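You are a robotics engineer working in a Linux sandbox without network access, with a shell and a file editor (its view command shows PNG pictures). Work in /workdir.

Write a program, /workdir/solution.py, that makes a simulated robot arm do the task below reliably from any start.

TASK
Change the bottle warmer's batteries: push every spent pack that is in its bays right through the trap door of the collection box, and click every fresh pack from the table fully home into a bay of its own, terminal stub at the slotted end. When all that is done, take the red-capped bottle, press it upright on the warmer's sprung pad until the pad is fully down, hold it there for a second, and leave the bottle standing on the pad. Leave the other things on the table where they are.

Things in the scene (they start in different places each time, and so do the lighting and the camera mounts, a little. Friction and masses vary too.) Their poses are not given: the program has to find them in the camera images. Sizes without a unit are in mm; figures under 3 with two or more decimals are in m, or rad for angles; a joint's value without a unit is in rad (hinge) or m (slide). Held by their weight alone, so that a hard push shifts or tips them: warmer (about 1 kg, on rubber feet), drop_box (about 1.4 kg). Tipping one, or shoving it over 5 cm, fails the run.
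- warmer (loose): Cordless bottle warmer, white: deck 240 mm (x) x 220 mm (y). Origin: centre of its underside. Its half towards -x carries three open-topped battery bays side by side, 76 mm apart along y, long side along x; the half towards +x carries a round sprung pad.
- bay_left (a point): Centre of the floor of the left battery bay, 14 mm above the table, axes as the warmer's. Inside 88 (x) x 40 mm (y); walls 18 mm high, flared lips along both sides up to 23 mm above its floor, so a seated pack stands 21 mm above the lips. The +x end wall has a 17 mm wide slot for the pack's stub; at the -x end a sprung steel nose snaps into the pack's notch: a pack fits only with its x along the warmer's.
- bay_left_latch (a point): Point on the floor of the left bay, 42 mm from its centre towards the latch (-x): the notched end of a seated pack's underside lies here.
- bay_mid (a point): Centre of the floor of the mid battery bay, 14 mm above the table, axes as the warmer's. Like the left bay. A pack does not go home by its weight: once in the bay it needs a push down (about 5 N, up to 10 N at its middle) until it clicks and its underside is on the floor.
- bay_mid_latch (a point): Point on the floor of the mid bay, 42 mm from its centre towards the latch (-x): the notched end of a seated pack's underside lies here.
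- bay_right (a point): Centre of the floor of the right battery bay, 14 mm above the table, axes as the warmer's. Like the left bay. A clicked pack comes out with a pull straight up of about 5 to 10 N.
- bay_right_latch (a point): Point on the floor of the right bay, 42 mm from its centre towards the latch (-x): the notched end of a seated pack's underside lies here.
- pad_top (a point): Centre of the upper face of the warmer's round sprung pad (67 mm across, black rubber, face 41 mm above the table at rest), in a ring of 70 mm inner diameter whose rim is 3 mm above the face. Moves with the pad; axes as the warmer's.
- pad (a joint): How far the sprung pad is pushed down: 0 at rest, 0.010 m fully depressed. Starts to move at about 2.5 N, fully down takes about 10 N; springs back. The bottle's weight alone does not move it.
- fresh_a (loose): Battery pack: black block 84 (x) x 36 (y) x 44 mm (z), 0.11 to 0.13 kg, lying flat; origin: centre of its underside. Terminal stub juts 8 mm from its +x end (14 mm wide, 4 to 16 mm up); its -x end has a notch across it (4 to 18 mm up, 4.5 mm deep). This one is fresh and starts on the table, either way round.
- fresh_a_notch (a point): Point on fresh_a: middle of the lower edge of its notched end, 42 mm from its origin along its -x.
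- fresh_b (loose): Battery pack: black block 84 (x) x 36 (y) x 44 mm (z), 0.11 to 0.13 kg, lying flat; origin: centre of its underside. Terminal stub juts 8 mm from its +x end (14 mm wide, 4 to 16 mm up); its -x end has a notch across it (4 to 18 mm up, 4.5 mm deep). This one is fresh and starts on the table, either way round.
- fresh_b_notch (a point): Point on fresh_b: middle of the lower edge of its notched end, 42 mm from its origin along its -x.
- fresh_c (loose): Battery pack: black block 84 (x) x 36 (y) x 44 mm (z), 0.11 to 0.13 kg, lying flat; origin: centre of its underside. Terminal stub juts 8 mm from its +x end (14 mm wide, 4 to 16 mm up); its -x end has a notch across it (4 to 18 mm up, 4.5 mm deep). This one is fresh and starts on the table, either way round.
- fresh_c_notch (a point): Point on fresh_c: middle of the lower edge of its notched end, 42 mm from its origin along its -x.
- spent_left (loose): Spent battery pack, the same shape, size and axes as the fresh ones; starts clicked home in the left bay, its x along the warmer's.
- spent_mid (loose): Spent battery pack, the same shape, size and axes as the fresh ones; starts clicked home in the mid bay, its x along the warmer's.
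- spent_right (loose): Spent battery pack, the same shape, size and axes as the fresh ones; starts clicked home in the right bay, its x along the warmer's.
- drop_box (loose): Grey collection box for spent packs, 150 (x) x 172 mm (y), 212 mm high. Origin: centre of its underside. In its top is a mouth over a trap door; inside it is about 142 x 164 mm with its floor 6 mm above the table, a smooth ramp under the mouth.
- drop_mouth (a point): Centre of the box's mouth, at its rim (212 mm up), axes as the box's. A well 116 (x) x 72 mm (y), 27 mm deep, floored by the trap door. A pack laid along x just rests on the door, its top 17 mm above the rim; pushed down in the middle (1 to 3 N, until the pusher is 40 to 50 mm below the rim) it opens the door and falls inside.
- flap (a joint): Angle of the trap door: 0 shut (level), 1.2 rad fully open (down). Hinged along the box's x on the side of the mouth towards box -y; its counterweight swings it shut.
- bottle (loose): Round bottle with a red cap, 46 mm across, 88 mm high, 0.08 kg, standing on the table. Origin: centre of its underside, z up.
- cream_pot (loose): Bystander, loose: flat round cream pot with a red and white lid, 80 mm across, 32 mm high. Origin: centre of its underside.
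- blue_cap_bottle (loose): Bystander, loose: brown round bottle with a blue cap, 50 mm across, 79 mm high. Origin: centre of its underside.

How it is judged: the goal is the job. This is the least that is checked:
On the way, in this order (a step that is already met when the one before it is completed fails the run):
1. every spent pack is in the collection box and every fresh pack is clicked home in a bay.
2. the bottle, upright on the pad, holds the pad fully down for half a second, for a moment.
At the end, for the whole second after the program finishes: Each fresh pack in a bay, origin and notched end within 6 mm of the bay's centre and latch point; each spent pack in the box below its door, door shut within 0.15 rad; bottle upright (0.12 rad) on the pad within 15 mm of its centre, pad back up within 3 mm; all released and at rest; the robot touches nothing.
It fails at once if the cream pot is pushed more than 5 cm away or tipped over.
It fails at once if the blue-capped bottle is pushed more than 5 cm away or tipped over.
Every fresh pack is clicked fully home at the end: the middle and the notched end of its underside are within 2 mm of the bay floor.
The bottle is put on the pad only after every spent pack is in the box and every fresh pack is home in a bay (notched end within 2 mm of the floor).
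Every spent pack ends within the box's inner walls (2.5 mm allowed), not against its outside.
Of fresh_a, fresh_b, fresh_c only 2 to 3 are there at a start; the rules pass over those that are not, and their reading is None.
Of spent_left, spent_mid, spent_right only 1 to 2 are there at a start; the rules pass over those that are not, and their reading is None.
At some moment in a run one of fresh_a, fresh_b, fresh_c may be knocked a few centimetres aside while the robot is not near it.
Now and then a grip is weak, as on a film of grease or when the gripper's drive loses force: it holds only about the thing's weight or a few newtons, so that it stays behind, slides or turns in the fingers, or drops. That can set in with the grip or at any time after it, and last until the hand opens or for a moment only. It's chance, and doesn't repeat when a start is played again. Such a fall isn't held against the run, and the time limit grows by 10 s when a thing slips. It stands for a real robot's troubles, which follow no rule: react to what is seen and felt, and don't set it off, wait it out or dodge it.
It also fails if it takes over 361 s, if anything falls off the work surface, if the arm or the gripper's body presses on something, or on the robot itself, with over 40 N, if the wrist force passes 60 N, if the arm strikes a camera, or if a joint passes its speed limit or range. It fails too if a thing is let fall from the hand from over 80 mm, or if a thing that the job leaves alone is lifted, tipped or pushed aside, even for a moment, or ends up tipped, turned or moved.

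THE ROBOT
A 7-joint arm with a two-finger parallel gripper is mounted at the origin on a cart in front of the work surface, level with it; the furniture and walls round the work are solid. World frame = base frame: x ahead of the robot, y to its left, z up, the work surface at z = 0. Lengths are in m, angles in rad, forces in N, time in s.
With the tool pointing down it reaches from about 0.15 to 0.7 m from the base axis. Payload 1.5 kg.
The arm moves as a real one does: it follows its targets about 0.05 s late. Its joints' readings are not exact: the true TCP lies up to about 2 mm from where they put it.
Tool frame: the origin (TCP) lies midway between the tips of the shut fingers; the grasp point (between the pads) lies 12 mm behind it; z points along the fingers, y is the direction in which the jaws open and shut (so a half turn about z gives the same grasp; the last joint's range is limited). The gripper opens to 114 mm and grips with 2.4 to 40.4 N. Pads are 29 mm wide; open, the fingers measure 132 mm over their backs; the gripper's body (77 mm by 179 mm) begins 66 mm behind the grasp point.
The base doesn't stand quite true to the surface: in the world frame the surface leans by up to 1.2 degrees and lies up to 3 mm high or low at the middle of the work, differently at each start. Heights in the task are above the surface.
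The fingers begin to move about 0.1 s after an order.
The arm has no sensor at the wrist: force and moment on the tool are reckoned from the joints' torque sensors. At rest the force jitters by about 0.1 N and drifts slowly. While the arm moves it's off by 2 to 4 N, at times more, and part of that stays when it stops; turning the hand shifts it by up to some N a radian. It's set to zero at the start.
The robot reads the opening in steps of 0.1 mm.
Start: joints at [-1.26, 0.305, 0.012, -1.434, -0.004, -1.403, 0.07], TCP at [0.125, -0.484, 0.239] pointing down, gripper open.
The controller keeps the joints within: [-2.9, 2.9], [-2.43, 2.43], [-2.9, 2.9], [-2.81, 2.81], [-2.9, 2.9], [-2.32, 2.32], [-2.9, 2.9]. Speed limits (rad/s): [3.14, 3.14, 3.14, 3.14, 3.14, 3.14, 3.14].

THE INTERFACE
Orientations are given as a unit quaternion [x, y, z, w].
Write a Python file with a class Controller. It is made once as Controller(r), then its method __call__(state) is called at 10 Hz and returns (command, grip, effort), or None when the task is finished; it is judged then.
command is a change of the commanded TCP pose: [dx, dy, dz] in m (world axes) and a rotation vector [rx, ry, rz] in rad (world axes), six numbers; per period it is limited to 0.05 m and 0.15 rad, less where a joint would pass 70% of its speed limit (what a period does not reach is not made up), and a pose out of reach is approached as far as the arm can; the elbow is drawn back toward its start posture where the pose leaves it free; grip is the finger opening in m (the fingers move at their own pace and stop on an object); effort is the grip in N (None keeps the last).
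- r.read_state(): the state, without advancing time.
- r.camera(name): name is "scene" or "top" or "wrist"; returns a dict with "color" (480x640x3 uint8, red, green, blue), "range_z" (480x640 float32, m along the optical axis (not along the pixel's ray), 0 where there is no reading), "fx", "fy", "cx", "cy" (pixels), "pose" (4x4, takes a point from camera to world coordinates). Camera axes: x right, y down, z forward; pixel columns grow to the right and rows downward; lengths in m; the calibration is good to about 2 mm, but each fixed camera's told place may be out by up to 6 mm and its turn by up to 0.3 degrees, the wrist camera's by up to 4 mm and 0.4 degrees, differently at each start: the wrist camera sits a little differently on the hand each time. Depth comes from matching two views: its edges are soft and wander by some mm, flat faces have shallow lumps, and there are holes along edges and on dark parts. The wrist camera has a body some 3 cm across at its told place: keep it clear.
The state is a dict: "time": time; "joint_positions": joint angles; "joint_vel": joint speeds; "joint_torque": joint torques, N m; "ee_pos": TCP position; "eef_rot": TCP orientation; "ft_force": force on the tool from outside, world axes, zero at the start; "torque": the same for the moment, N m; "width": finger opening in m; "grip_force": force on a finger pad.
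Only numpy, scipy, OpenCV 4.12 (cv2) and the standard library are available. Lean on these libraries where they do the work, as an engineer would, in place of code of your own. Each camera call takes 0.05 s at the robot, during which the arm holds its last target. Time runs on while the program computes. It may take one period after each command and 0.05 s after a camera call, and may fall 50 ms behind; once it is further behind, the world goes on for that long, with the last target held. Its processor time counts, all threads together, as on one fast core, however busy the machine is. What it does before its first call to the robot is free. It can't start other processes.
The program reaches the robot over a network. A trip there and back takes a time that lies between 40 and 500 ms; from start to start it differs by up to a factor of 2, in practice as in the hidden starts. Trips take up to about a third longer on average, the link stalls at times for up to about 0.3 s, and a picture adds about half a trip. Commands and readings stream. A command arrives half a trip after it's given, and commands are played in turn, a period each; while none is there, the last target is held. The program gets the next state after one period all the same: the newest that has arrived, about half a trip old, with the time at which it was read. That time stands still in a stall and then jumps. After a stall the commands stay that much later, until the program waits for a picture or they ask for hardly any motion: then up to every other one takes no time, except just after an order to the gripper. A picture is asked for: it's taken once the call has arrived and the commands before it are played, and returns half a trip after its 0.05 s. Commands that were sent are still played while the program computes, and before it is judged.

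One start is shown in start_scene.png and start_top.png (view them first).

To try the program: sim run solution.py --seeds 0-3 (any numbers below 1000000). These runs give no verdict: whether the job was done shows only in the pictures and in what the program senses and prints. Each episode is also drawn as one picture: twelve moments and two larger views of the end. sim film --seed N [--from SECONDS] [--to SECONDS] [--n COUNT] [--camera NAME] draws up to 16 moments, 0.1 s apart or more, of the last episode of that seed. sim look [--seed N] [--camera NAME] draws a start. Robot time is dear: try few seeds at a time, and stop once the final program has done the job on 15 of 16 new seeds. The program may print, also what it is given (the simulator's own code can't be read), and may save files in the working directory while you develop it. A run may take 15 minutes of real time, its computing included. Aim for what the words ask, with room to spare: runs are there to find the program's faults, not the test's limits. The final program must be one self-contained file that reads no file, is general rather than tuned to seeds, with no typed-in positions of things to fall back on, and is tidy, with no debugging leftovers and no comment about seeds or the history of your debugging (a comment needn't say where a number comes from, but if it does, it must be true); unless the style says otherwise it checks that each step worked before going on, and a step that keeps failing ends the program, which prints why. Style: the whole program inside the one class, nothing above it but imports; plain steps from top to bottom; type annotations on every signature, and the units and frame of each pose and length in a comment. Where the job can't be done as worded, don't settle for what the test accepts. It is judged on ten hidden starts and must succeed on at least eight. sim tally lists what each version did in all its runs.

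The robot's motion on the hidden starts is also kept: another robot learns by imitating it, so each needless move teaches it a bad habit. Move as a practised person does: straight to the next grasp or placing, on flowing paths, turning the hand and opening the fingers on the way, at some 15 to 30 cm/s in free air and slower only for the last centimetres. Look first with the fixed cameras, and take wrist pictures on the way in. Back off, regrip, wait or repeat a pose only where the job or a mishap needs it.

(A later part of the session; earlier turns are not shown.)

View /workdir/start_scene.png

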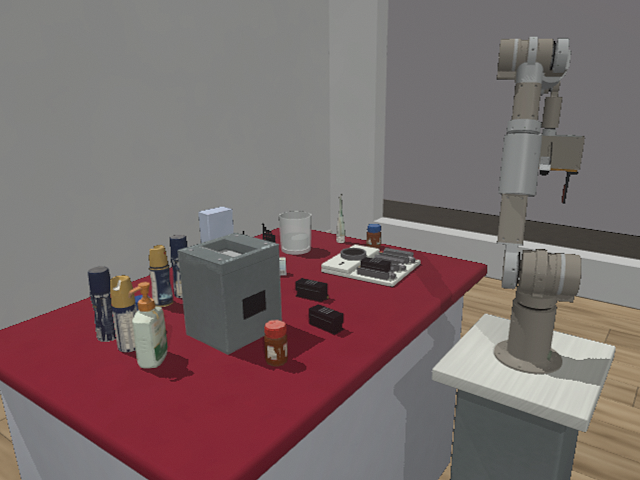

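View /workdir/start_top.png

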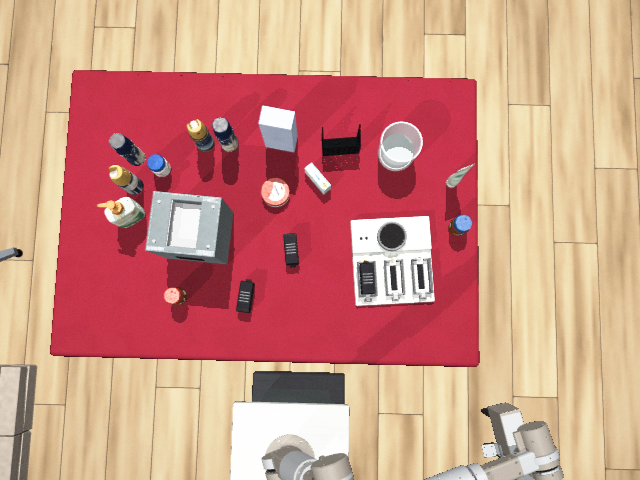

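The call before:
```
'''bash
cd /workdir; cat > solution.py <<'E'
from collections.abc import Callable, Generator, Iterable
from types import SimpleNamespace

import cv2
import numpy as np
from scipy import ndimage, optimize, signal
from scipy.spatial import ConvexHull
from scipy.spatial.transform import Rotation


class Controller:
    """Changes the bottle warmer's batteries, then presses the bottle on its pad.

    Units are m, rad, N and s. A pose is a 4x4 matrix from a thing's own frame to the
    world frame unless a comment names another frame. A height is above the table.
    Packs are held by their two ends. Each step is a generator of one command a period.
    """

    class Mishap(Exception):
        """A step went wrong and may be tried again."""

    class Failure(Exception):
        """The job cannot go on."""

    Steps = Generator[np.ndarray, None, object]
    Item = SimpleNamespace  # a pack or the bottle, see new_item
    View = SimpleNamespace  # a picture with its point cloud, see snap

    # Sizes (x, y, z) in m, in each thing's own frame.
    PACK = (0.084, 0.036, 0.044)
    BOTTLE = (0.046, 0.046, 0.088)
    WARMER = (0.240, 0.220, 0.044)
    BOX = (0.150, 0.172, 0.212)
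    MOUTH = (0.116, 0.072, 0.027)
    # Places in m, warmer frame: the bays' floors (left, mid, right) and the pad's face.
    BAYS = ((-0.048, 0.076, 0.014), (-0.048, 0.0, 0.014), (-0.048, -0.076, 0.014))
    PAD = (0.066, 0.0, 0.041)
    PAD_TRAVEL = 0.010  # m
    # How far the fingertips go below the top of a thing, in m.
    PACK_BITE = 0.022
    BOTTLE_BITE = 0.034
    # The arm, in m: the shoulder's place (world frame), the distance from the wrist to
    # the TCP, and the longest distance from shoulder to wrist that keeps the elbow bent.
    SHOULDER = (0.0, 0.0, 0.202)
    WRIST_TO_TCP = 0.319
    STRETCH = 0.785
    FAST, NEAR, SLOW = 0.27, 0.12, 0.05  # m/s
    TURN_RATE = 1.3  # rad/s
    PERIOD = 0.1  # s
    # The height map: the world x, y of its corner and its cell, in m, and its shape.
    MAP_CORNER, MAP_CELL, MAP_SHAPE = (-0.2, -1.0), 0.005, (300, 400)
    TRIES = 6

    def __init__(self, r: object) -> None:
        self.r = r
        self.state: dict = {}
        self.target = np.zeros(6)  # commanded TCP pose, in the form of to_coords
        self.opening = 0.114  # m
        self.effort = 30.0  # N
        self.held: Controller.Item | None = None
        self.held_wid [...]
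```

```text
mount err [-2.32 -2.74  0.15]
    snap  51ms
    locate ('[ 551.98 -196.16    4.11] rpy[ 0.29  1.01 10.  ]', 0.9730199575424194) 49ms
    locate ('[621.34 276.57   3.78] rpy[0.15 1.05 2.  ]', 0.7820450663566589) 28ms
    locate ('[449.33  -8.24   6.37] rpy[0.15 1.05 2.  ]', 0.8903293609619141) 52ms
    locate ('[433.33 159.76   6.99] rpy[ -0.07   1.05 -10.  ]', 0.8880532383918762) 48ms
    locate ('[ 860.53 -104.24   -1.36] rpy[ -1.02   0.26 -82.  ]', 0.4054186940193176) 34ms
    locate ('[417.57 312.05   7.59] rpy[0.11 1.05 0.  ]', 0.7853386998176575) 16ms
survey 0.478703109 [ 551.98 -196.16    4.11] rpy[ 0.29  1.01 10.  ] [0] 2
mount err [-2.59  1.09 -1.01]
    snap  44ms
    locate ('[ 562.6  -258.83    6.74] rpy[  0.58   0.19 -10.  ]', 0.9653995037078857) 50ms
    locate ('[650.27 290.41  12.4 ] rpy[0.61 0.02 6.  ]', 0.8005897402763367) 30ms
    locate ('[451.95 130.24  11.02] rpy[  0.57   0.23 -14.  ]', 0.9005259871482849) 46ms
    locate ('[456.32  10.24   9.75] rpy[ 0.6   0.11 -2.  ]', 0.8392689228057861) 50ms
    locate ('[ 868.9  -109.76    7.85] rpy[ 0.13 -0.6  86.  ]', 0.37041571736335754) 46ms
    locate ('[423.26 331.47  13.19] rpy[ 0.6   0.09 -0.  ]', 0.7316275835037231) 15ms
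survey 0.44944283600000023 [ 562.6  -258.83    6.74] rpy[  0.58   0.19 -10.  ] [2] 2
w22a
    snap  343ms
    locate ('[ 561.6  -255.83    1.05] rpy[  0.71   0.02 -11.  ]', 0.8903326988220215) 199ms
    fit_edges ('[ 561.32 -256.72    1.04] rpy[  0.71   0.02 -10.95]', 135) 19ms
gap 0.0002828199948495204 -0.04299444839219045
w22
    snap  48ms
    locate ('[ 562.32 -257.72    1.05] rpy[  0.72   0.02 -10.95]', 0.8906112313270569) 158ms
    fit_edges ('[ 561.33 -256.72    1.06] rpy[  0.72   0.02 -10.97]', 134) 20ms
gap 0.00017338163862536463 -0.04303965599036122
w14
    snap  76ms
    locate ('[ 562.33 -257.72    0.81] rpy[  0.72   0.03 -10.97]', 0.8335438370704651) 141ms
    fit_edges ('[ 561.11 -256.81    0.81] rpy[  0.72   0.03 -11.02]', 127) 24ms
gap 0.0002028776184079362 -0.04312687789932849
w09
    snap  76ms
    locate ('[ 560.11 -257.81    0.66] rpy[  0.71   0.04 -11.02]', 0.762954831123352) 145ms
    fit_edges ('[ 561.07 -256.85    0.67] rpy[  0.71   0.04 -11.06]', 105) 18ms
gap 0.00021675170176678818 -0.04307442803783305
p13
    snap  49ms
    locate ('[450.85   8.68   3.53] rpy[ 0.67 -0.07 -2.  ]', 0.8389146327972412) 246ms
    fit_edges ('[450.37   9.93   3.55] rpy[ 0.67 -0.06 -2.85]', 21) 33ms
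True [450.37   9.93   3.55] rpy[ 0.67 -0.06 -2.85] True True
p07
    snap  35ms
    locate ('[451.29   8.21   3.4 ] rpy[ 0.67 -0.07 -2.  ]', 0.8180040717124939) 165ms
    fit_edges ('[450.02   7.36   3.39] rpy[ 0.67 -0.06 -2.86]', 20) 18ms
True [450.02   7.36   3.39] rpy[ 0.67 -0.06 -2.86] True True
[-1.4   0.   27.81] rpy[-179.33    0.    -90.  ]
held
    snap  30ms
[-2.79  0.   30.71] rpy[179.02   0.   -90.  ] 0.07540702819824219
over11
    snap  27ms
[-2.82  0.   30.81] rpy[179.1   0.  -90. ] 0.06951260566711426
    locate ('[ 562.07 -257.85    0.67] rpy[  0.73   0.05 -12.06]', 0.5988842248916626) 135ms
    fit_edges ('[ 560.91 -256.55    0.69] rpy[  0.73   0.03 -11.06]', 55) 30ms
over08
    snap  28ms
[-2.82  0.   30.82] rpy[179.07   0.   -90.  ] 0.06392049789428711
    locate ('[ 561.91 -257.55    0.63] rpy[  0.73   0.04 -12.06]', 0.5128024816513062) 140ms
    fit_edges ('[ 560.9  -256.73    0.64] rpy[  0.73   0.03 -11.06]', 65) 18ms
box1
    snap  32ms
[-2.86  0.   30.86] rpy[179.02   0.   -90.  ] 0.06690382957458496
    locate ('[641.77 293.91   7.39] rpy[ 0.61 -0.14  5.  ]', 0.19805511832237244) 118ms
[641.77 293.92   6.42] rpy[ 0.61 -0.14  5.  ]
box2
    snap  30ms
[-2.85  0.   31.06] rpy[178.97   0.   -90.  ] 0.06516551971435547
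    locate ('[640.77 294.42   7.39] rpy[ 0.6  -0.14  4.  ]', 0.514893114566803) 105ms
[640.78 294.43   6.69] rpy[ 0.6  -0.14  4.  ]
box2
    snap  21ms
    locate ('[420.16 331.47   7.41] rpy[ 0.61 -0.1  -0.  ]', 0.765316367149353) 17ms
True [419.62 331.92   7.27] rpy[ 0.61 -0.1  -0.  ]
```

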